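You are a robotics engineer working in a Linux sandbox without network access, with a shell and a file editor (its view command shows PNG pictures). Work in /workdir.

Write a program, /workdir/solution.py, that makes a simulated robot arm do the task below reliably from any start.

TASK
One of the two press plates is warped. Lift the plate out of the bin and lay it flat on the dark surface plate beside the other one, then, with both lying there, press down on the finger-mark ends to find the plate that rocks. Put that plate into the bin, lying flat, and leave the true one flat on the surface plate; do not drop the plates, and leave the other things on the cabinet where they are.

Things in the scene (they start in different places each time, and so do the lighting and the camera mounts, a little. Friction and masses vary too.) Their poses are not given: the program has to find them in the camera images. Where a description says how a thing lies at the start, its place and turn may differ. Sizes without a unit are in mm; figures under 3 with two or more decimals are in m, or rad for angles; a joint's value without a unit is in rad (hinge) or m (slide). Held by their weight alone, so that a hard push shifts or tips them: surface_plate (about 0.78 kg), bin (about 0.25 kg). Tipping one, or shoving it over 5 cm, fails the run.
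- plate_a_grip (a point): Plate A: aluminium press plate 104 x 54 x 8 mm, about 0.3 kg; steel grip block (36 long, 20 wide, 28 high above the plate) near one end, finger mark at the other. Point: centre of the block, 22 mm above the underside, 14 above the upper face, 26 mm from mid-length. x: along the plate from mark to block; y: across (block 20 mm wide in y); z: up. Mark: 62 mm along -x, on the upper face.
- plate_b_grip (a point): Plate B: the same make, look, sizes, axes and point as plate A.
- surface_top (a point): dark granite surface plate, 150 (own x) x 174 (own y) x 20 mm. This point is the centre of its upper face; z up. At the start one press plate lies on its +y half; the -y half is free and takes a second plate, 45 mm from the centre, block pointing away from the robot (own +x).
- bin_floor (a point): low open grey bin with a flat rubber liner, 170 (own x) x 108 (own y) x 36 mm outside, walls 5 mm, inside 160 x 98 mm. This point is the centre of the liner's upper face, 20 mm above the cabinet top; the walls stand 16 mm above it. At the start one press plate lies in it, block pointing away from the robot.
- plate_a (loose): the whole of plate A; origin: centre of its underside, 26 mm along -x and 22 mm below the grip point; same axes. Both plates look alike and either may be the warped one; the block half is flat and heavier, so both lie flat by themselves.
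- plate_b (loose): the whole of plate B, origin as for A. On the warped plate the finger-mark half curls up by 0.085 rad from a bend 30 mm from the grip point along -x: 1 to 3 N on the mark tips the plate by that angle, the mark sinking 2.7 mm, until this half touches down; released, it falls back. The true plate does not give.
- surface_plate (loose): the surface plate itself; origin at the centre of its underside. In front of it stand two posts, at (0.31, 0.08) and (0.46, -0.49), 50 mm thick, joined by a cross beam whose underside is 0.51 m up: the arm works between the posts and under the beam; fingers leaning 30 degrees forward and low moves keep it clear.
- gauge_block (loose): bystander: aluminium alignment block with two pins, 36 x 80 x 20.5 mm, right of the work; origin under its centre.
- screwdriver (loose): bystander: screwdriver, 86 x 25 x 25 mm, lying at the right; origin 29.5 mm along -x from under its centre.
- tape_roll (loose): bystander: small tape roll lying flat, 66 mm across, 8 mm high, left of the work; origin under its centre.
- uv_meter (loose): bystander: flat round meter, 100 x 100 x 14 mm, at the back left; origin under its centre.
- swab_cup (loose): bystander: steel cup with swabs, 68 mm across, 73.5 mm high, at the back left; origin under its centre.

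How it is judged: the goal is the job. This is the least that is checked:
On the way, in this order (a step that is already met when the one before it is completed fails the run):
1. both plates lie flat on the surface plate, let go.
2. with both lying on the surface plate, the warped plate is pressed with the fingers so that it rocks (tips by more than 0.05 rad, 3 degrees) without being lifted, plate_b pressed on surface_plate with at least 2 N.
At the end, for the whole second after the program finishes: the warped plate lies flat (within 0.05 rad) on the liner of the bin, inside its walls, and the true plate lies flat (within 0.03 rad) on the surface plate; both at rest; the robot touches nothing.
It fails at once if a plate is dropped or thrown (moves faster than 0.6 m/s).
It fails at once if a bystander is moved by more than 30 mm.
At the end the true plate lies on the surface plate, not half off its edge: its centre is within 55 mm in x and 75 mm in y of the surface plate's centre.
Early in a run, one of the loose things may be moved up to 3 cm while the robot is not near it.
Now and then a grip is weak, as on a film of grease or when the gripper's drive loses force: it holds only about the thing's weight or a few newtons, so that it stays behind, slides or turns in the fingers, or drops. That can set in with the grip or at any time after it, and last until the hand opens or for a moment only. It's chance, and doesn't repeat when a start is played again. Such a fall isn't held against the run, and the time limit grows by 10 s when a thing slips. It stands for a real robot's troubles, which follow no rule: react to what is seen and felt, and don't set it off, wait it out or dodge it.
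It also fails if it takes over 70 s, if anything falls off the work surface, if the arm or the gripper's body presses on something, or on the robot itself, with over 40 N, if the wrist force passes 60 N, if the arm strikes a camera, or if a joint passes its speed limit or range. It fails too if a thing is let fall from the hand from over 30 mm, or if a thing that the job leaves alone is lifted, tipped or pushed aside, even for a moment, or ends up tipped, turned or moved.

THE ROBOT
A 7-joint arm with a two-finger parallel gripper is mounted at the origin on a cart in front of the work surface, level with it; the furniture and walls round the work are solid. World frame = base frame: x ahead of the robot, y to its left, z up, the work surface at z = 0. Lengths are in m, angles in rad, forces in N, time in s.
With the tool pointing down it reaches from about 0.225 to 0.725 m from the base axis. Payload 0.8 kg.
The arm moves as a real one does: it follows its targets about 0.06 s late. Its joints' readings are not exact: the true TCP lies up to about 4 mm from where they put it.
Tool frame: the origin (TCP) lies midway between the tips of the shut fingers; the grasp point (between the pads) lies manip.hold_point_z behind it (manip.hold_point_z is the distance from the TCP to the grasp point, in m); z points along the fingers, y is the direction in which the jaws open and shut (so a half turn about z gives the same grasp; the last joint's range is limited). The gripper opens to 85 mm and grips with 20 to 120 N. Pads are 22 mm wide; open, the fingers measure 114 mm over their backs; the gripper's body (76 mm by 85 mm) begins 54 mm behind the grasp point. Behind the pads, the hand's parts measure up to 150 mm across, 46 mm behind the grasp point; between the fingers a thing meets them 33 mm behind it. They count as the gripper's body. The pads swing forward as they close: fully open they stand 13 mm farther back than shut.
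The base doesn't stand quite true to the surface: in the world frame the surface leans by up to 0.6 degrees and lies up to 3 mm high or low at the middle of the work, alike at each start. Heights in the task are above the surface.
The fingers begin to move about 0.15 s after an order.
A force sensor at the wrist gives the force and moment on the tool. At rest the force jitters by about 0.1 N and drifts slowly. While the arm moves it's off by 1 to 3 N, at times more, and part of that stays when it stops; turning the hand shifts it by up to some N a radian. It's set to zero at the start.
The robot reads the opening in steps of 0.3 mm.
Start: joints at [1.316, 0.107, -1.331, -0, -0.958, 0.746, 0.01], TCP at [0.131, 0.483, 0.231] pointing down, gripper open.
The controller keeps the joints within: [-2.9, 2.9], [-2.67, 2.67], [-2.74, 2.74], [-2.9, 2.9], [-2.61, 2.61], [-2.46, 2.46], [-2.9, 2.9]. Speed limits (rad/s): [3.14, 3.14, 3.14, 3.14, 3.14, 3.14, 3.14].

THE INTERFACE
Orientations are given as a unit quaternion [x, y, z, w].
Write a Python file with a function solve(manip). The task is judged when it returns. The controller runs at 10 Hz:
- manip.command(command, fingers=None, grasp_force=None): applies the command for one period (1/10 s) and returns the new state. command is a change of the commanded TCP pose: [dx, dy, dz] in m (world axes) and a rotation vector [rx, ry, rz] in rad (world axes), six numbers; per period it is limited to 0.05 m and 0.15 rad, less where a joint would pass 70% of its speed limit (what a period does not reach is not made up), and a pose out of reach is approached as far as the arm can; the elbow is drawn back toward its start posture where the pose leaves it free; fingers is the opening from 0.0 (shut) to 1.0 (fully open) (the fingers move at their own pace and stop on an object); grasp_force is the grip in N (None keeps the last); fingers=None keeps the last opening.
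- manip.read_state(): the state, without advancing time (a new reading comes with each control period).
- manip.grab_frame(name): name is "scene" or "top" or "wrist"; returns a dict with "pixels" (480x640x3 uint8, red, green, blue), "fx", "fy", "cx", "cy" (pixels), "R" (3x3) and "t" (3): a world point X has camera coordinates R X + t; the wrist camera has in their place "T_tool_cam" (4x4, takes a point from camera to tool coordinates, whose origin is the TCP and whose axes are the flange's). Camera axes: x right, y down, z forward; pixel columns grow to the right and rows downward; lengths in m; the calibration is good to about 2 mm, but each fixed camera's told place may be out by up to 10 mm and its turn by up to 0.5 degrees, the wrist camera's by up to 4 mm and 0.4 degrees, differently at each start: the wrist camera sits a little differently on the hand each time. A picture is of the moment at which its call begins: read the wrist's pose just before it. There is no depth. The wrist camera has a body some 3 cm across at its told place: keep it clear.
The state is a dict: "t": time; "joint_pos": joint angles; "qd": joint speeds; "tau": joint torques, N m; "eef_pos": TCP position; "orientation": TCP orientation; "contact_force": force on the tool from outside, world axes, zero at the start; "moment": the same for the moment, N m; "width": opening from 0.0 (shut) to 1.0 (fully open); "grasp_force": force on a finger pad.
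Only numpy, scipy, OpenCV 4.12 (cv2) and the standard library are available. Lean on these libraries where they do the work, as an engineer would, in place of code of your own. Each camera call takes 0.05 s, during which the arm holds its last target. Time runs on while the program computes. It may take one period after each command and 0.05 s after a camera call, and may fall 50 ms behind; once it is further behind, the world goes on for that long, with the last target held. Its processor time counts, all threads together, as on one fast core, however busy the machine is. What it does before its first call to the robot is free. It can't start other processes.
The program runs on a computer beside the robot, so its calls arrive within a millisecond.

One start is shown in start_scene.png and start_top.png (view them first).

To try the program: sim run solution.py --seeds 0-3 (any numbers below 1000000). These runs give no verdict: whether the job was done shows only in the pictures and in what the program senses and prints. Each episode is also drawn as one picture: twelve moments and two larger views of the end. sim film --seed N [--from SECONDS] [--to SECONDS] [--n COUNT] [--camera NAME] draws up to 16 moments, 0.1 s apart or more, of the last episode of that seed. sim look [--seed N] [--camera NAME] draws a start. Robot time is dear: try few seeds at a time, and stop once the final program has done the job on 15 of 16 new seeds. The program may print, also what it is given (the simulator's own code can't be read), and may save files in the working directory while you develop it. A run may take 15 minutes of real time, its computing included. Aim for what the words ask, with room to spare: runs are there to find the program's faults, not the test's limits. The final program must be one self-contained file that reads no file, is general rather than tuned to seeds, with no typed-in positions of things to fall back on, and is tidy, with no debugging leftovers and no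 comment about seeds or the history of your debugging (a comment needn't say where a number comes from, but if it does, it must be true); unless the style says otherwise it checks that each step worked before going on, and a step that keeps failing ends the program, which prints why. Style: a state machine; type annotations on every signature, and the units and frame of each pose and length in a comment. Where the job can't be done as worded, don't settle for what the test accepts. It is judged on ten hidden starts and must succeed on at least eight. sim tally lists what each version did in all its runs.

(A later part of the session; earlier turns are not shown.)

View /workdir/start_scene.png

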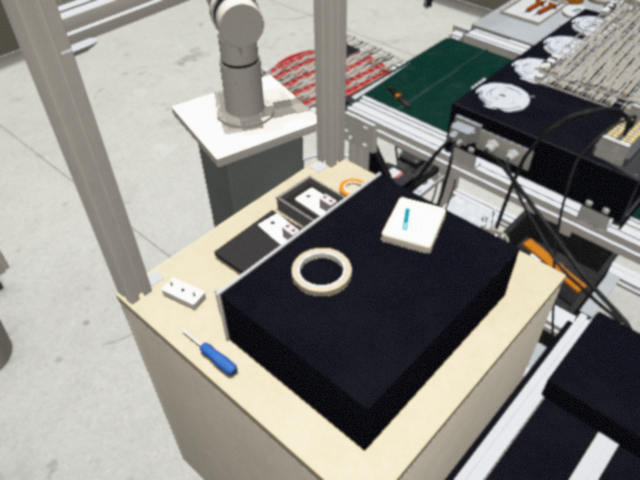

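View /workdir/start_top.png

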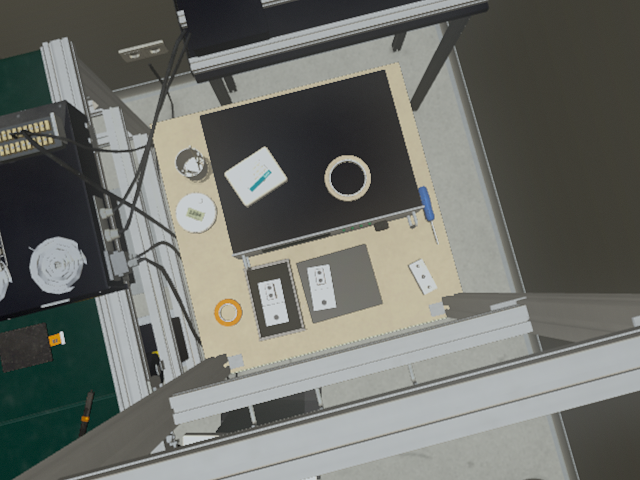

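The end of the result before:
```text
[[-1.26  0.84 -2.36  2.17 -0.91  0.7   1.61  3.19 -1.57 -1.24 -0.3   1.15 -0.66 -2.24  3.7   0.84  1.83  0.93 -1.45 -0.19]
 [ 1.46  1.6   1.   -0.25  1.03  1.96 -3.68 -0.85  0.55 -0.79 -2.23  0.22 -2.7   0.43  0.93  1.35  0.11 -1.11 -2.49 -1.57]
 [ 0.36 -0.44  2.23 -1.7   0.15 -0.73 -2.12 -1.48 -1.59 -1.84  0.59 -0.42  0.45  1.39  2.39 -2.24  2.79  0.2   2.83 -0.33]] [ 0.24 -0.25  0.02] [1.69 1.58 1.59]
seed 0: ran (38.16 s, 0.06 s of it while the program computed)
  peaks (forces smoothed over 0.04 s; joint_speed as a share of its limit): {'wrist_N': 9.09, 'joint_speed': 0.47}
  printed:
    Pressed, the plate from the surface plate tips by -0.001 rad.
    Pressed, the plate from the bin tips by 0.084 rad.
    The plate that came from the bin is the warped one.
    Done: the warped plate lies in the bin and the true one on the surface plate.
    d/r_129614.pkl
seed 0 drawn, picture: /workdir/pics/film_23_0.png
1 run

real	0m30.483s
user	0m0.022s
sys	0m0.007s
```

```bash
cd /workdir; python3 show.py d/r_129614.pkl 8 26
```

View /workdir/d/a.png

View /workdir/pics/film_23_0.png

```text
0.00 SURVEY 1
0.11 ENTER 1
4.91 mount [[-1.2  1.5  0.4] [-1.2  1.5 -0.8] [-1.2  1.5  0.1] [-1.2  1.5 -0.2]]
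4.91 INSPECT 1
   6.26 find     p=[ 477.6 -100.3   15.3] ypr=[254.8   2.8   3.9] sup=0.94 view=1.00 curl=-0.023
   6.26 surface  p=[ 481.7 -147.7   13.8] ypr=[195.7   0.    0. ] sup=1.00 view=0.64 curl=0.000
   7.91 find     p=[ 521.4 -298.3   14. ] ypr=[339.    1.4   5.8] sup=0.93 view=0.99 curl=0.125
   7.91 bin      p=[ 528.2 -298.7   15.3] ypr=[281.7   0.    0. ] sup=0.77 view=0.67 curl=0.000
7.91 DECIDE 1
7.91 GRASP 1
   10.56 grip     p=[ 521.1 -298.1   15.1] ypr=[341.3  -0.1   4.1] sup=1.00 view=0.47 curl=0.000 rel=[-24.3   0.7 -15.3] [ 2.9 -0.4  4.7] grip=[-24.1   0.  -16.5]
10.56 LIFT 1
   11.61 grip     p=[ 520.7 -297.7   40.9] ypr=[341.9   0.9   7. ] sup=1.00 view=0.47 curl=0.000 rel=[-24.3   0.7 -15.4] [ 3.1 -0.1  5.5] grip=[-24.1   0.  -16.5]
11.61 CARRY 1
   11.96 grip     p=[ 515.5 -279.8   41.5] ypr=[313.2  -1.2   4.2] sup=1.00 view=0.47 curl=0.000 rel=[-24.3   0.7 -15.6] [ 2.8 -1.4  4.1] grip=[-24.1   0.  -16.5]
   12.31 grip     p=[ 503.8 -238.5   42.3] ypr=[261.7   0.7   5.9] sup=1.00 view=0.47 curl=0.000 rel=[-24.4   0.7 -15.3] [3.  0.7 4.8] grip=[-24.1   0.  -16.5]
   12.66 grip     p=[ 492.6 -199.3   41.7] ypr=[213.3  -0.8  10.8] sup=1.00 view=0.47 curl=0.000 rel=[-24.2   0.7 -15.9] [ 3.7 -1.1  8.1] grip=[-24.1   0.  -16.5]
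   12.81 grip     p=[ 491.7 -195.1   42.4] ypr=[199.8  -1.6   3. ] sup=1.00 view=0.47 curl=0.000 rel=[-24.3   0.6 -15.5] [3.1 0.5 5.7] grip=[-24.1   0.  -16.5]
12.81 SET_DOWN 1
14.51 RELEASE 1
15.51 DECIDE 1
15.51 LOOK 1
   16.46 find     p=[ 492.  -192.6   13.7] ypr=[197.4   2.2   3.1] sup=0.93 view=0.98 curl=0.105
   16.46 surface  p=[ 481.5 -147.6   13.7] ypr=[196.3   0.    0. ] sup=0.94 view=0.86 curl=0.000
16.46 DECIDE 1
16.46 LOOK 0
   17.51 find     p=[ 477.6 -100.3   15.1] ypr=[254.4   2.7   4. ] sup=0.94 view=0.98 curl=-0.024
   17.51 surface  p=[ 481.7 -147.8   13.7] ypr=[195.8   0.    0. ] sup=1.00 view=0.68 curl=0.000
17.51 DECIDE 0
17.51 PRESS 0
   18.96 press    p=[ 477.9 -100.1   15. ] ypr=[255.    1.6   1.7] sup=0.89 view=0.64 curl=-0.008
   20.71 press    p=[ 479.7 -100.3   15. ] ypr=[270.5   2.7   2.1] sup=0.89 view=0.65 curl=-0.015
21.71 DECIDE 0
21.71 PRESS 1
   23.56 press    p=[ 491.8 -192.4   14.9] ypr=[198.7   1.4   2.9] sup=0.89 view=0.64 curl=0.032
   25.21 press    p=[ 494.5 -192.7   15.3] ypr=[212.4 -82.4   1.5] sup=0.89 view=0.65 curl=0.046
26.21 DECIDE 1
26.21 DECIDE 1
26.21 LOOK 1
   26.96 find     p=[ 490.9 -193.    13.8] ypr=[136.5   1.3   4.8] sup=0.93 view=0.98 curl=0.108
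   26.96 surface  p=[ 481.5 -147.6   13.7] ypr=[196.4   0.    0. ] sup=0.96 view=0.84 curl=0.000
26.96 DECIDE 1
26.96 GRASP 1
   29.41 grip     p=[ 491.  -192.5   15.3] ypr=[139.   -0.7   3.5] sup=1.00 view=0.47 curl=0.000 rel=[-23.8   0.6 -14.3] [ 3.  -1.3  3.2] grip=[-24.    0.  -15.9]
29.41 LIFT 1
   30.26 grip     p=[ 490.9 -192.3   41.6] ypr=[139.1  -1.5   4.9] sup=1.00 view=0.47 curl=0.000 rel=[-23.8   0.6 -14.3] [ 2.9 -2.1  4. ] grip=[-24.    0.  -15.9]
30.26 CARRY 1
   30.61 grip     p=[ 497.2 -210.2   41.4] ypr=[168.8   0.5   6.2] sup=1.00 view=0.47 curl=0.000 rel=[-23.8   0.6 -14.3] [ 2.5 -2.2  4.6] grip=[-24.    0.  -15.9]
   30.96 grip     p=[ 511.4 -251.1   41. ] ypr=[222.1   0.    4.2] sup=1.00 view=0.47 curl=0.000 rel=[-23.8   0.6 -14.3] [ 3.8 -2.1  3.5] grip=[-24.    0.  -15.9]
   31.31 grip     p=[ 524.6 -290.1   40.2] ypr=[270.4  -0.5   3. ] sup=1.00 view=0.47 curl=0.000 rel=[-23.8   0.6 -14.3] [ 2.9 -2.8  4.2] grip=[-24.    0.  -15.9]
   31.46 grip     p=[ 525.9 -294.1   39.8] ypr=[283.8   1.4   9.4] sup=1.00 view=0.47 curl=0.000 rel=[-23.8   0.6 -14.2] [ 3.  -2.4  4.2] grip=[-24.    0.  -15.9]
31.46 SET_DOWN 1
33.06 RELEASE 1
34.06 DECIDE 1
34.06 LOOK 1
   35.01 find     p=[ 529.3 -298.5   13.9] ypr=[283.    2.8   5.3] sup=0.94 view=0.99 curl=0.120
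   35.01 bin      p=[ 529.2 -298.8   15.3] ypr=[282.9   0.    0. ] sup=0.77 view=0.67 curl=0.000
35.01 DECIDE 1
35.01 LOOK 0
   36.76 find     p=[ 479.1 -100.6   15.2] ypr=[268.7   3.5   2.9] sup=0.94 view=0.99 curl=-0.027
   36.76 surface  p=[ 481.7 -147.8   13.6] ypr=[196.   0.   0.] sup=0.97 view=0.68 curl=0.000
36.76 DECIDE 0
clear [113.3 107.7  48.2] [2.6083, 12.7583, 2.7083]
8.01 GRASP    [ 467.8 -310.3   88.9] [-3.8 -1.   1.3] [ 2.9 -4.4  3.4] 42.4 0.0
8.11 GRASP    [ 475.9 -308.5   86.4] [-5.9 -1.6  3.7] [ 3.3 -4.   4. ] 42.4 0.0
8.21 GRASP    [ 488.2 -305.4   79.5] [-8.8 -2.1  4.2] [ 2.2 -3.3  3.9] 42.4 0.0
8.31 GRASP    [ 503.8 -300.9   71.3] [-8.5 -1.1  3.2] [ 3.4 -3.6  3.1] 42.4 0.0
8.41 GRASP    [ 517.  -297.1   64. ] [-5.5  0.3  0.8] [ 3.9 -3.4  3. ] 42.4 0.0
8.51 GRASP    [ 525.  -295.4   59.9] [-2.6  0.8 -0.9] [ 4.1 -2.6  2.6] 42.4 0.0
8.61 GRASP    [ 527.6 -295.2   59.1] [ 0.1  1.1 -1.7] [ 4.  -3.8  2.5] 42.4 0.0
8.71 GRASP    [ 528.  -296.4   59.8] [ 0.4 -0.1 -0.9] [ 4.2 -4.4  3.4] 42.4 0.0
8.81 GRASP    [ 527.5 -295.5   59.4] [-0.   0.8 -1.3] [ 3.9 -3.5  2.9] 42.4 0.0
8.91 GRASP    [ 527.4 -295.8   59.7] [-0.1  0.4 -1.1] [ 3.7 -3.6  3.1] 42.4 0.0
9.01 GRASP    [ 527.8 -296.3   59.9] [-0.7 -0.3  0.9] [ 3.5 -3.4  3.4] 42.4 0.0
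9.11 GRASP    [ 529.1 -296.9   58.7] [-1.2 -1.6  3. ] [ 3.3 -4.1  3.6] 42.4 0.0
9.21 GRASP    [ 531.  -294.9   53.6] [-2.1 -0.6  3. ] [ 3.1 -4.   2.9] 42.4 0.0
9.31 GRASP    [ 533.6 -293.6   47.6] [-2.2 -0.3  2. ] [ 3.5 -3.9  2.9] 42.4 0.0
9.41 GRASP    [ 536.6 -292.6   42.3] [-1.9 -0.2  1.8] [ 3.3 -3.6  3.7] 42.4 0.0
9.51 GRASP    [ 539.6 -291.7   37.3] [-1.7 -0.2  1.9] [ 3.6 -3.4  2.9] 42.4 0.0
9.61 GRASP    [ 541.8 -290.4   32.6] [-1.4  0.4  0.5] [ 4.2 -3.7  3.4] 42.4 0.0
9.71 GRASP    [ 543.2 -290.    30. ] [-0.9  0.5 -0.4] [ 3.7 -3.6  2.7] 42.4 0.0
9.81 GRASP    [ 543.9 -290.1   29.5] [-0.2  0.3 -0.9] [ 3.6 -3.7  3.1] 42.4 0.0
9.91 GRASP    [ 544.3 -290.9   30.1] [ 0.3 -0.4 -0.3] [ 3.6 -3.8  3.3] 42.4 0.0
10.01 GRASP    [ 544.4 -290.9   30.1] [ 0.3 -0.4 -0.3] [ 3.6 -3.7  3.3] 42.4 0.0
10.11 GRASP    [ 544.2 -290.5   30.1] [ 0.2 -0.  -0.3] [ 3.5 -3.5  3.4] 42.4 0.0
10.21 GRASP    [ 544.2 -290.4   30.1] [ 0.1  0.1 -0.3] [ 3.7 -3.4  3.2] 36.5 0.0
10.31 GRASP    [ 544.2 -290.2   30.2] [ 0.2  0.3 -0.2] [ 3.8 -3.7  3.1] 21.7 0.0
10.41 GRASP    [ 544.3 -290.7   30.4] [ 0.2 -0.2 -0. ] [ 2.1 -3.8  5. ] 19.2 34.2
10.51 GRASP    [ 544.3 -290.7   30.4] [ 0.2 -0.2 -0. ] [ 2.8 -3.7  4.5] 19.2 34.0
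10.66 LIFT     [ 544.3 -290.6   30.4] [ 0.2 -0.2 -1.8] [ 3.7 -4.4  3.4] 19.2 33.9
10.76 LIFT     [ 543.3 -289.5   30.6] [-0.9  1.  -5.1] [ 3.7 -4.5  0.4] 19.2 33.5
10.86 LIFT     [ 541.4 -286.8   33.2] [-2.8  3.7 -7.7] [ 3.1 -3.  -1. ] 19.2 33.5
10.96 LIFT     [ 543.4 -289.6   41.3] [-0.8  1.  -5. ] [ 4.5 -3.8 -0.2] 19.2 33.5
11.06 LIFT     [ 544.4 -290.6   48.4] [ 0.1  0.  -3.1] [ 4.2 -3.7  0.5] 19.2 33.5
11.16 LIFT     [ 544.  -289.9   52.7] [-0.3  0.7 -2.3] [ 3.2 -3.  -0.2] 19.2 33.5
11.26 LIFT     [ 544.2 -290.4   55.6] [-0.1  0.2 -1.2] [ 3.4 -3.9  0.3] 19.2 33.5
11.36 LIFT     [ 544.2 -290.5   56.5] [-0.1  0.2 -0.2] [ 3.4 -3.5  0.1] 19.2 33.5
11.46 LIFT     [ 543.7 -290.1   56. ] [-0.6  0.6 -0.8] [ 3.7 -3.5 -0.4] 19.2 33.5
11.56 LIFT     [ 543.9 -290.2   56.3] [-0.4  0.4 -0.5] [ 3.8 -3.6  0.2] 19.2 33.5
11.71 CARRY    [ 543.8 -290.5   56.7] [ 0.7 -4.2 -0.1] [ 4.  -4.7 -0.3] 19.2 33.5
11.81 CARRY    [ 542.7 -285.9   57.9] [ 2.2 -8.2  1.1] [ 3.9 -5.5  0.4] 19.2 33.5
11.91 CARRY    [ 538.8 -273.    57.1] [ 2.1 -8.2  0.4] [ 4.4 -4.4  0.2] 19.2 33.5
12.06 CARRY    [ 535.7 -261.1   57. ] [ 2.7 -9.2  0.2] [ 5.2 -7.1 -1.4] 19.2 33.5
12.16 CARRY    [ 532.2 -247.4   58.3] [ 3.  -8.5  1.5] [ 4.8 -3.3 -0. ] 19.2 33.5
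12.26 CARRY    [ 527.5 -233.    57.6] [ 2.  -7.   0.8] [ 3.3 -3.1 -0.4] 19.2 33.5
12.41 CARRY    [ 524.7 -223.1   57.7] [  3.1 -10.    0.9] [ 4.5 -7.8 -1.3] 19.2 33.5
12.51 CARRY    [ 521.2 -208.5   58.5] [ 3.3 -8.4  1.8] [ 4.5 -2.1  0. ] 19.2 33.5
12.61 CARRY    [ 516.5 -195.1   57.5] [ 1.1 -3.6  0.8] [ 3.2 -2.4 -0.1] 19.2 33.5
12.76 CARRY    [ 515.6 -190.9   57.9] [ 1.5 -3.7  1.1] [ 4.5 -5.8  0.1] 19.2 33.5
12.91 SET_DOWN [ 513.8 -187.    56.2] [-0.3  0.2  1.1] [ 4.1 -4.3 -0.4] 19.2 33.5
13.01 SET_DOWN [ 514.7 -187.8   54.7] [ 0.5 -0.7  2.9] [ 5.1 -4.4  0.8] 19.2 33.5
13.11 SET_DOWN [ 514.3 -187.8   50. ] [ 0.2 -0.6  3.2] [ 4.  -4.3  0.2] 19.2 33.5
13.21 SET_DOWN [ 513.6 -186.5   43.7] [-0.5  0.7  2. ] [ 4.  -4.2  0.1] 19.2 33.5
13.31 SET_DOWN [ 513.4 -186.4   38.8] [-0.7  0.8  0.4] [ 3.9 -4.3 -0.4] 19.2 33.5
13.41 SET_DOWN [ 513.7 -186.6   36.5] [-0.4  0.5 -0.2] [ 3.8 -4.1 -0.1] 19.2 33.5
13.51 SET_DOWN [ 513.8 -186.9   35.9] [-0.3  0.3 -0.9] [ 3.7 -4.  -0. ] 19.2 33.5
13.61 SET_DOWN [ 514.3 -187.2   36.2] [ 0.2 -0.   0.3] [ 4.1 -4.1  0.3] 19.2 33.5
13.71 SET_DOWN [ 514.2 -187.2   35.4] [ 0.1 -0.1  0.3] [ 3.9 -4.4  0.2] 19.2 33.5
13.81 SET_DOWN [ 513.8 -186.8   34.2] [-0.3  0.3 -0.2] [ 3.8 -4.1  0.1] 19.2 33.5
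13.91 SET_DOWN [ 514.  -187.1   33.5] [-0.2  0.1 -0.1] [ 3.9 -4.1  0.4] 19.2 33.5
14.01 SET_DOWN [ 514.  -187.1   32.7] [-0.1  0.1 -0. ] [ 3.8 -4.   0.4] 19.2 33.5
14.11 SET_DOWN [ 513.9 -187.    31.8] [-0.2  0.2 -0.1] [ 3.9 -4.   0.3] 19.2 33.5
14.21 SET_DOWN [ 513.9 -187.    31. ] [-0.2  0.2 -0.1] [ 4.  -4.2  0.4] 19.2 33.5
14.31 SET_DOWN [ 514.4 -187.3   30.8] [ 0.3 -0.1  0.4] [ 3.7 -4.   1.6] 19.2 33.6
14.41 SET_DOWN [ 515.  -187.6   30.7] [ 0.9 -0.5  1.2] [ 3.5 -4.   3.6] 19.2 33.9
14.51 SET_DOWN [ 515.6 -187.9   30.7] [ 1.5 -0.8  2. ] [ 3.  -3.8  6.5] 19.2 34.3
14.61 RELEASE  [ 515.9 -188.1   30.7] [ 1.8 -0.9  1.9] [ 2.6 -3.8  8.2] 19.2 34.5
14.71 RELEASE  [ 515.3 -187.9   29.5] [ 1.2 -0.8  0.7] [ 4.6 -4.5  3.6] 25.1 0.0
14.81 RELEASE  [ 513.5 -186.5   27.2] [-0.6  0.7 -1.5] [ 4.2 -3.7  3.1] 39.9 0.0
14.91 RELEASE  [ 514.1 -187.4   28. ] [ 0.  -0.2 -0.8] [ 4.2 -4.7  3.3] 42.4 0.0
15.01 RELEASE  [ 513.4 -186.4   27.3] [-0.7  0.7 -1.5] [ 3.6 -4.   2.9] 42.4 0.0
15.11 RELEASE  [ 512.5 -187.1   28.8] [ 1.1  0.6 -4.8] [ 4.1 -4.   2.7] 42.4 0.0
15.21 RELEASE  [ 508.2 -187.6   35.9] [ 2.3  1.2 -7.4] [ 3.7 -4.2  2.6] 42.4 0.0
15.31 RELEASE  [ 501.7 -189.2   48.6] [ 4.   1.2 -9.2] [ 3.4 -4.1  2.1] 42.4 0.0
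15.41 RELEASE  [ 496.3 -192.    63.5] [ 4.  -0.5 -3.9] [ 4.4 -4.9  4.6] 42.4 0.0
15.51 RELEASE  [ 491.8 -192.9   71.2] [ 2.3 -0.9 -1. ] [ 4.  -4.5  3.7] 42.4 0.0
15.61 LOOK     [ 487.4 -192.7   73.2] [ 2.7  0.7 -0.2] [ 4.7 -3.8  3.7] 42.4 0.0
15.71 LOOK     [ 479.2 -194.3   72.8] [ 4.1  1.9 -2.7] [ 4.7 -3.8  3.4] 42.4 0.0
15.81 LOOK     [ 467.5 -197.4   75.4] [ 6.7  2.8 -3.3] [ 4.3 -3.7  3.3] 42.4 0.0
15.91 LOOK     [ 453.1 -202.5   79. ] [ 6.7  1.8 -3. ] [ 4.5 -3.4  2.6] 42.4 0.0
16.01 LOOK     [ 440.6 -206.6   82. ] [ 3.8  0.4 -2.2] [ 3.4 -4.2  3.8] 42.4 0.0
16.11 LOOK     [ 433.4 -208.8   83.8] [ 1.3 -0.4 -1.4] [ 3.7 -4.3  3.3] 42.4 0.0
16.21 LOOK     [ 431.2 -209.2   84.6] [-0.9 -0.9 -0.7] [ 3.7 -4.5  3. ] 42.4 0.0
16.31 LOOK     [ 431.4 -208.4   84.6] [-0.7 -0.1 -0.6] [ 3.7 -4.   3.2] 42.4 0.0
16.41 LOOK     [ 431.4 -208.5   84.7] [-0.6 -0.1 -0.5] [ 3.6 -3.9  3.3] 42.4 0.0
16.56 LOOK     [ 431.6 -206.6   84.7] [ 0.5 -4.4 -0.6] [ 3.8 -5.6  2.9] 42.4 0.0
16.66 LOOK     [ 430.4 -196.6   84.7] [ 1.3 -6.7 -0.5] [ 3.7 -4.9  3.2] 42.4 0.0
16.76 LOOK     [ 428.  -181.3   84.8] [ 1.7 -9.8 -0.4] [ 3.6 -4.6  3. ] 42.4 0.0
16.86 LOOK     [ 425.  -161.3   85.1] [ 1.6 -8.3 -0.1] [ 4.3 -4.2  3.3] 42.4 0.0
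16.96 LOOK     [ 422.2 -142.9   85.4] [ 1.6 -8.4  0.2] [ 3.7 -4.5  3.1] 42.4 0.0
17.06 LOOK     [ 419.4 -125.8   85.5] [ 0.8 -3.5  0.3] [ 4.1 -3.3  3.5] 42.4 0.0
17.16 LOOK     [ 418.  -116.5   85.6] [ 0.3 -0.4  0.4] [ 3.7 -2.4  3.6] 42.4 0.0
17.26 LOOK     [ 417.6 -114.2   85.5] [-0.   1.9  0.2] [ 3.8 -3.1  3.3] 42.4 0.0
17.36 LOOK     [ 417.6 -115.1   85.4] [-0.1  1.   0.2] [ 3.6 -3.9  3.2] 42.4 0.0
17.46 LOOK     [ 417.4 -115.4   85. ] [-0.3  0.7 -0.2] [ 3.6 -4.3  2.9] 42.4 0.0
17.61 PRESS    [ 419.5 -115.5   83.3] [-3.9 -0.9  0.4] [ 3.8 -3.8  3.2] 42.4 0.0
17.71 PRESS    [ 426.8 -112.5   78.7] [-8.  -1.   0.5] [ 2.8 -3.8  3. ] 36.5 0.0
17.81 PRESS    [ 438.7 -109.6   74.1] [-7.6 -1.1  0.5] [ 3.9 -4.2  3.2] 21.7 0.0
17.91 PRESS    [ 447.1 -106.4   69.6] [-4.9  0.6 -1.7] [ 3.9 -3.4  2.6] 6.8 0.0
18.01 PRESS    [ 450.8 -106.2   68.3] [-1.1  0.8 -1.1] [ 3.9 -3.8  3.2] 0.0 0.0
18.11 PRESS    [ 452.2 -107.5   67.7] [ 0.2 -0.5  2.2] [ 3.8 -3.6  3.5] 0.0 0.0
18.21 PRESS    [ 453.3 -108.    64.1] [ 1.3 -1.   4.4] [ 3.6 -4.3  3.4] 0.0 0.0
18.31 PRESS    [ 451.7 -106.7   56.6] [-0.2  0.3  2.7] [ 3.7 -4.1  3.2] 0.0 0.0
18.41 PRESS    [ 451.9 -106.9   50.7] [-0.1  0.1  2.6] [ 3.8 -4.   3.6] 0.0 0.0
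18.51 PRESS    [ 452.  -107.    44.9] [-0.   0.   2.6] [ 3.7 -3.8  3.2] 0.0 0.0
18.61 PRESS    [ 451.4 -106.7   39.4] [-0.6  0.3  0.9] [ 3.4 -3.6  2.7] 0.0 0.0
18.71 PRESS    [ 451.5 -106.7   36.6] [-0.5  0.3 -0. ] [ 3.7 -3.8  3.1] 0.0 0.0
18.81 PRESS    [ 451.6 -106.9   35.8] [-0.4  0.1 -0.8] [ 3.8 -3.7  3. ] 0.0 0.0
18.91 PRESS    [ 452.  -107.2   36.1] [ 0.1 -0.2 -0.5] [ 4.3 -4.2  3.2] 0.0 0.0
19.06 PRESS    [ 452.1 -107.3   35.9] [ 0.2 -0.3  0.2] [ 4.  -4.3  3.3] 0.0 0.0
19.16 PRESS    [ 452.1 -107.2   35.3] [ 0.1 -0.2  0.3] [ 3.8 -4.   3.3] 0.0 0.0
19.26 PRESS    [ 451.9 -106.9   34.2] [-0.1  0.1  0.1] [ 3.7 -3.7  3.1] 0.0 0.0
19.36 PRESS    [ 451.8 -106.9   33.4] [-0.2  0.1 -0. ] [ 3.5 -4.1  2.7] 0.0 0.0
19.46 PRESS    [ 451.7 -106.7   32.5] [-0.3  0.3 -0.1] [ 3.7 -3.8  3.2] 0.0 0.0
19.56 PRESS    [ 451.6 -106.6   31.6] [-0.4  0.4 -0.2] [ 4.2 -3.8  3.3] 0.0 0.0
19.66 PRESS    [ 451.7 -106.7   30.8] [-0.3  0.3 -0.2] [ 3.8 -3.4  3.4] 0.0 0.0
19.76 PRESS    [ 451.7 -106.7   30. ] [-0.2  0.3 -0.1] [ 3.9 -3.8  3.2] 0.0 0.0
19.86 PRESS    [ 451.7 -106.7   29.2] [-0.2  0.3 -0.2] [ 3.9 -3.9  3.3] 0.0 0.0
19.96 PRESS    [ 451.8 -106.7   28.4] [-0.2  0.3 -0.2] [ 3.9 -3.8  3.5] 0.0 0.0
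20.06 PRESS    [ 451.8 -106.7   27.6] [-0.2  0.3 -0.1] [ 4.  -3.8  3.2] 0.0 0.0
20.16 PRESS    [ 451.8 -106.8   26.8] [-0.2  0.2 -0.1] [ 4.  -3.8  3.3] 0.0 0.0
20.26 PRESS    [ 451.9 -106.9   26.3] [-0.1  0.2  0.2] [ 2.7 -3.7  5.3] -0.0 1.0
20.36 PRESS    [ 452.6 -107.2   26.3] [ 0.6 -0.1  0.9] [ 2.4 -3.8  7. ] -0.0 1.9
20.46 PRESS    [ 453.3 -107.5   26.2] [ 1.3 -0.5  1.6] [ 2.1 -3.7  9.6] -0.0 3.3
20.56 PRESS    [ 453.7 -107.7   26.2] [ 1.8 -0.7  1.6] [ 2.3 -3.7 10.3] -0.0 3.6
20.66 PRESS    [ 453.7 -107.7   26.2] [ 1.8 -0.7  1.6] [ 2.1 -3.5 10.3] -0.0 3.6
20.81 PRESS    [ 453.7 -107.7   26.2] [ 1.7 -0.7 -0.3] [ 2.5 -3.5  8.8] -0.0 2.9
20.91 PRESS    [ 452.  -107.4   26.5] [ 0.  -0.4 -3.9] [ 4.1 -4.5  2.8] 0.0 0.1
21.01 PRESS    [ 448.7 -105.1   28.7] [-3.3  1.9 -7.6] [ 2.9 -3.1  2.2] 0.0 0.0
21.11 PRESS    [ 451.  -107.1   37. ] [-1.  -0.1 -5. ] [ 4.8 -4.   3.7] 0.0 0.0
21.21 PRESS    [ 451.5 -107.1   43.8] [-0.5 -0.1 -4.1] [ 4.1 -4.1  3.6] 0.0 0.0
21.31 PRESS    [ 451.3 -106.7   49.7] [-0.7  0.3 -4.1] [ 3.4 -3.6  2.6] 0.0 0.0
21.41 PRESS    [ 451.6 -106.9   55.9] [-0.3  0.1 -3.7] [ 3.9 -3.2  3.3] 0.0 0.0
21.51 PRESS    [ 451.6 -106.7   61.7] [-0.4  0.3 -3.7] [ 3.7 -3.5  2.6] 0.0 0.0
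21.61 PRESS    [ 452.1 -107.    67.2] [ 0.1  0.  -2.1] [ 4.  -3.6  3.2] 0.0 0.0
21.71 PRESS    [ 452.  -106.9   70.1] [ 0.   0.1 -1.1] [ 3.9 -3.8  3.1] 0.0 0.0
21.81 PRESS    [ 451.6 -108.    71. ] [-1.3  5.1 -0.2] [ 4.  -2.3  3.2] 0.0 0.0
21.91 PRESS    [ 452.8 -116.9   70.8] [-2.   8.3 -0.5] [ 3.9 -2.8  4.1] 0.0 0.0
22.01 PRESS    [ 455.5 -132.3   70.7] [-2.1 11.  -0.5] [ 4.1 -2.3  3.6] 0.0 0.0
22.11 PRESS    [ 458.5 -152.    70.5] [-2.   9.5 -0.8] [ 4.3 -4.4  3.4] 0.0 0.0
22.21 PRESS    [ 461.1 -170.1   70.1] [-2.2  9.6 -1.2] [ 4.1 -4.   2.6] 0.0 0.0
22.31 PRESS    [ 463.6 -187.    69.9] [-1.6  4.8 -1.3] [ 4.2 -5.   3.2] 0.0 0.0
22.41 PRESS    [ 465.  -195.7   69.8] [-1.2  2.1 -1.4] [ 4.  -4.9  2.8] 0.0 0.0
22.51 PRESS    [ 465.8 -198.7   69.7] [-0.3 -0.8  0.2] [ 4.1 -4.9  3.4] 0.0 0.0
22.61 PRESS    [ 466.3 -197.4   68.4] [0.2 0.5 2.4] [ 3.3 -3.7  3.6] 0.0 0.0
22.71 PRESS    [ 467.4 -198.9   65.2] [ 1.3 -1.1  4.3] [ 4.7 -4.3  3.8] 0.0 0.0
22.81 PRESS    [ 466.1 -197.4   58.4] [-0.   0.4  2.6] [ 3.6 -3.8  2.8] 0.0 0.0
22.91 PRESS    [ 466.1 -197.3   52.9] [0.  0.6 2.3] [ 3.8 -3.9  3.7] 0.0 0.0
23.01 PRESS    [ 466.2 -197.5   47.8] [0.1 0.3 2.3] [ 3.4 -3.9  3.4] 0.0 0.0
23.11 PRESS    [ 466.1 -197.5   42.5] [-0.1  0.4  2.1] [ 3.6 -4.   3.3] 0.0 0.0
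23.21 PRESS    [ 465.7 -197.4   37.7] [-0.4  0.5  0.8] [ 3.5 -3.7  3.1] 0.0 0.0
23.31 PRESS    [ 465.7 -197.4   35.1] [-0.4  0.4 -0.1] [ 3.7 -3.9  3. ] 0.0 0.0
23.41 PRESS    [ 465.8 -197.6   34.4] [-0.3  0.2 -0.8] [ 3.8 -4.   3.1] 0.0 0.0
23.51 PRESS    [ 466.1 -198.    34.7] [ 0.  -0.2 -0.5] [ 4.1 -4.   3.4] 0.0 0.0
23.66 PRESS    [ 466.2 -198.    34.6] [ 0.1 -0.1  0.2] [ 3.8 -4.3  3.2] 0.0 0.0
23.76 PRESS    [ 466.2 -197.9   33.9] [ 0.1 -0.1  0.3] [ 4.  -4.   3.4] 0.0 0.0
23.86 PRESS    [ 465.8 -197.5   32.7] [-0.3  0.4 -0.1] [ 4.  -4.1  3.1] 0.0 0.0
23.96 PRESS    [ 465.9 -197.6   31.9] [-0.2  0.2 -0.1] [ 4.3 -4.   3.1] 0.0 0.0
24.06 PRESS    [ 465.9 -197.7   31.1] [-0.2  0.2 -0.1] [ 4.  -4.1  2.8] 0.0 0.0
24.16 PRESS    [ 465.9 -197.6   30.2] [-0.2  0.2 -0.1] [ 4.1 -4.1  3.4] 0.0 0.0
24.26 PRESS    [ 465.9 -197.7   29.4] [-0.2  0.2 -0.1] [ 4.4 -4.2  3.1] 0.0 0.0
24.36 PRESS    [ 465.9 -197.7   28.8] [-0.2  0.2 -0. ] [ 3.1 -4.2  4.7] 0.0 0.7
24.46 PRESS    [ 466.3 -198.    28.4] [ 0.2 -0.2  0.4] [ 3.1 -4.5  5.1] -0.0 0.9
24.56 PRESS    [ 466.1 -198.1   27.4] [ 0.  -0.2  0.2] [ 3.  -4.1  5.2] 0.0 0.9
24.66 PRESS    [ 466.1 -198.    26.5] [-0.  -0.2  0.1] [ 3.  -3.9  5.2] 0.0 0.9
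24.76 PRESS    [ 466.4 -198.    26.1] [ 0.3 -0.2  0.6] [ 2.3 -3.9  6.5] -0.0 1.6
24.86 PRESS    [ 467.  -198.2   26. ] [ 0.9 -0.3  1.3] [ 2.4 -3.7  9.3] -0.0 3.1
24.96 PRESS    [ 467.6 -198.4   26. ] [ 1.5 -0.6  2. ] [ 1.7 -3.5 11.2] -0.0 4.0
25.06 PRESS    [ 468.  -198.6   26. ] [ 1.9 -0.7  2. ] [ 2.  -3.7 12. ] -0.0 4.4
25.16 PRESS    [ 468.  -198.6   26. ] [ 1.9 -0.7  2. ] [ 1.8 -3.7 12. ] -0.0 4.4
25.31 PRESS    [ 468.  -198.6   26. ] [ 1.9 -0.7  0.1] [ 2.3 -3.5 11.2] -0.0 4.0
25.41 PRESS    [ 466.9 -198.2   26.3] [ 0.8 -0.4 -3.5] [ 5.1 -3.9  4.4] 0.0 0.8
25.51 PRESS    [ 464.2 -196.    28.8] [-1.9  1.8 -7. ] [ 4.4 -4.2  3.6] 0.0 0.6
25.61 PRESS    [ 464.3 -196.8   35.6] [-1.8  1.  -6.1] [ 4.3 -4.5  2.7] 0.0 0.0
25.71 PRESS    [ 465.2 -197.7   42.9] [-1.   0.1 -4.7] [ 3.5 -4.1  3.4] 0.0 0.0
25.81 PRESS    [ 465.3 -197.7   49.3] [-0.8  0.2 -4.3] [ 3.8 -4.2  3.1] 0.0 0.0
25.91 PRESS    [ 465.5 -197.7   55.5] [-0.6  0.2 -4. ] [ 4.1 -4.1  3.3] 0.0 0.0
```

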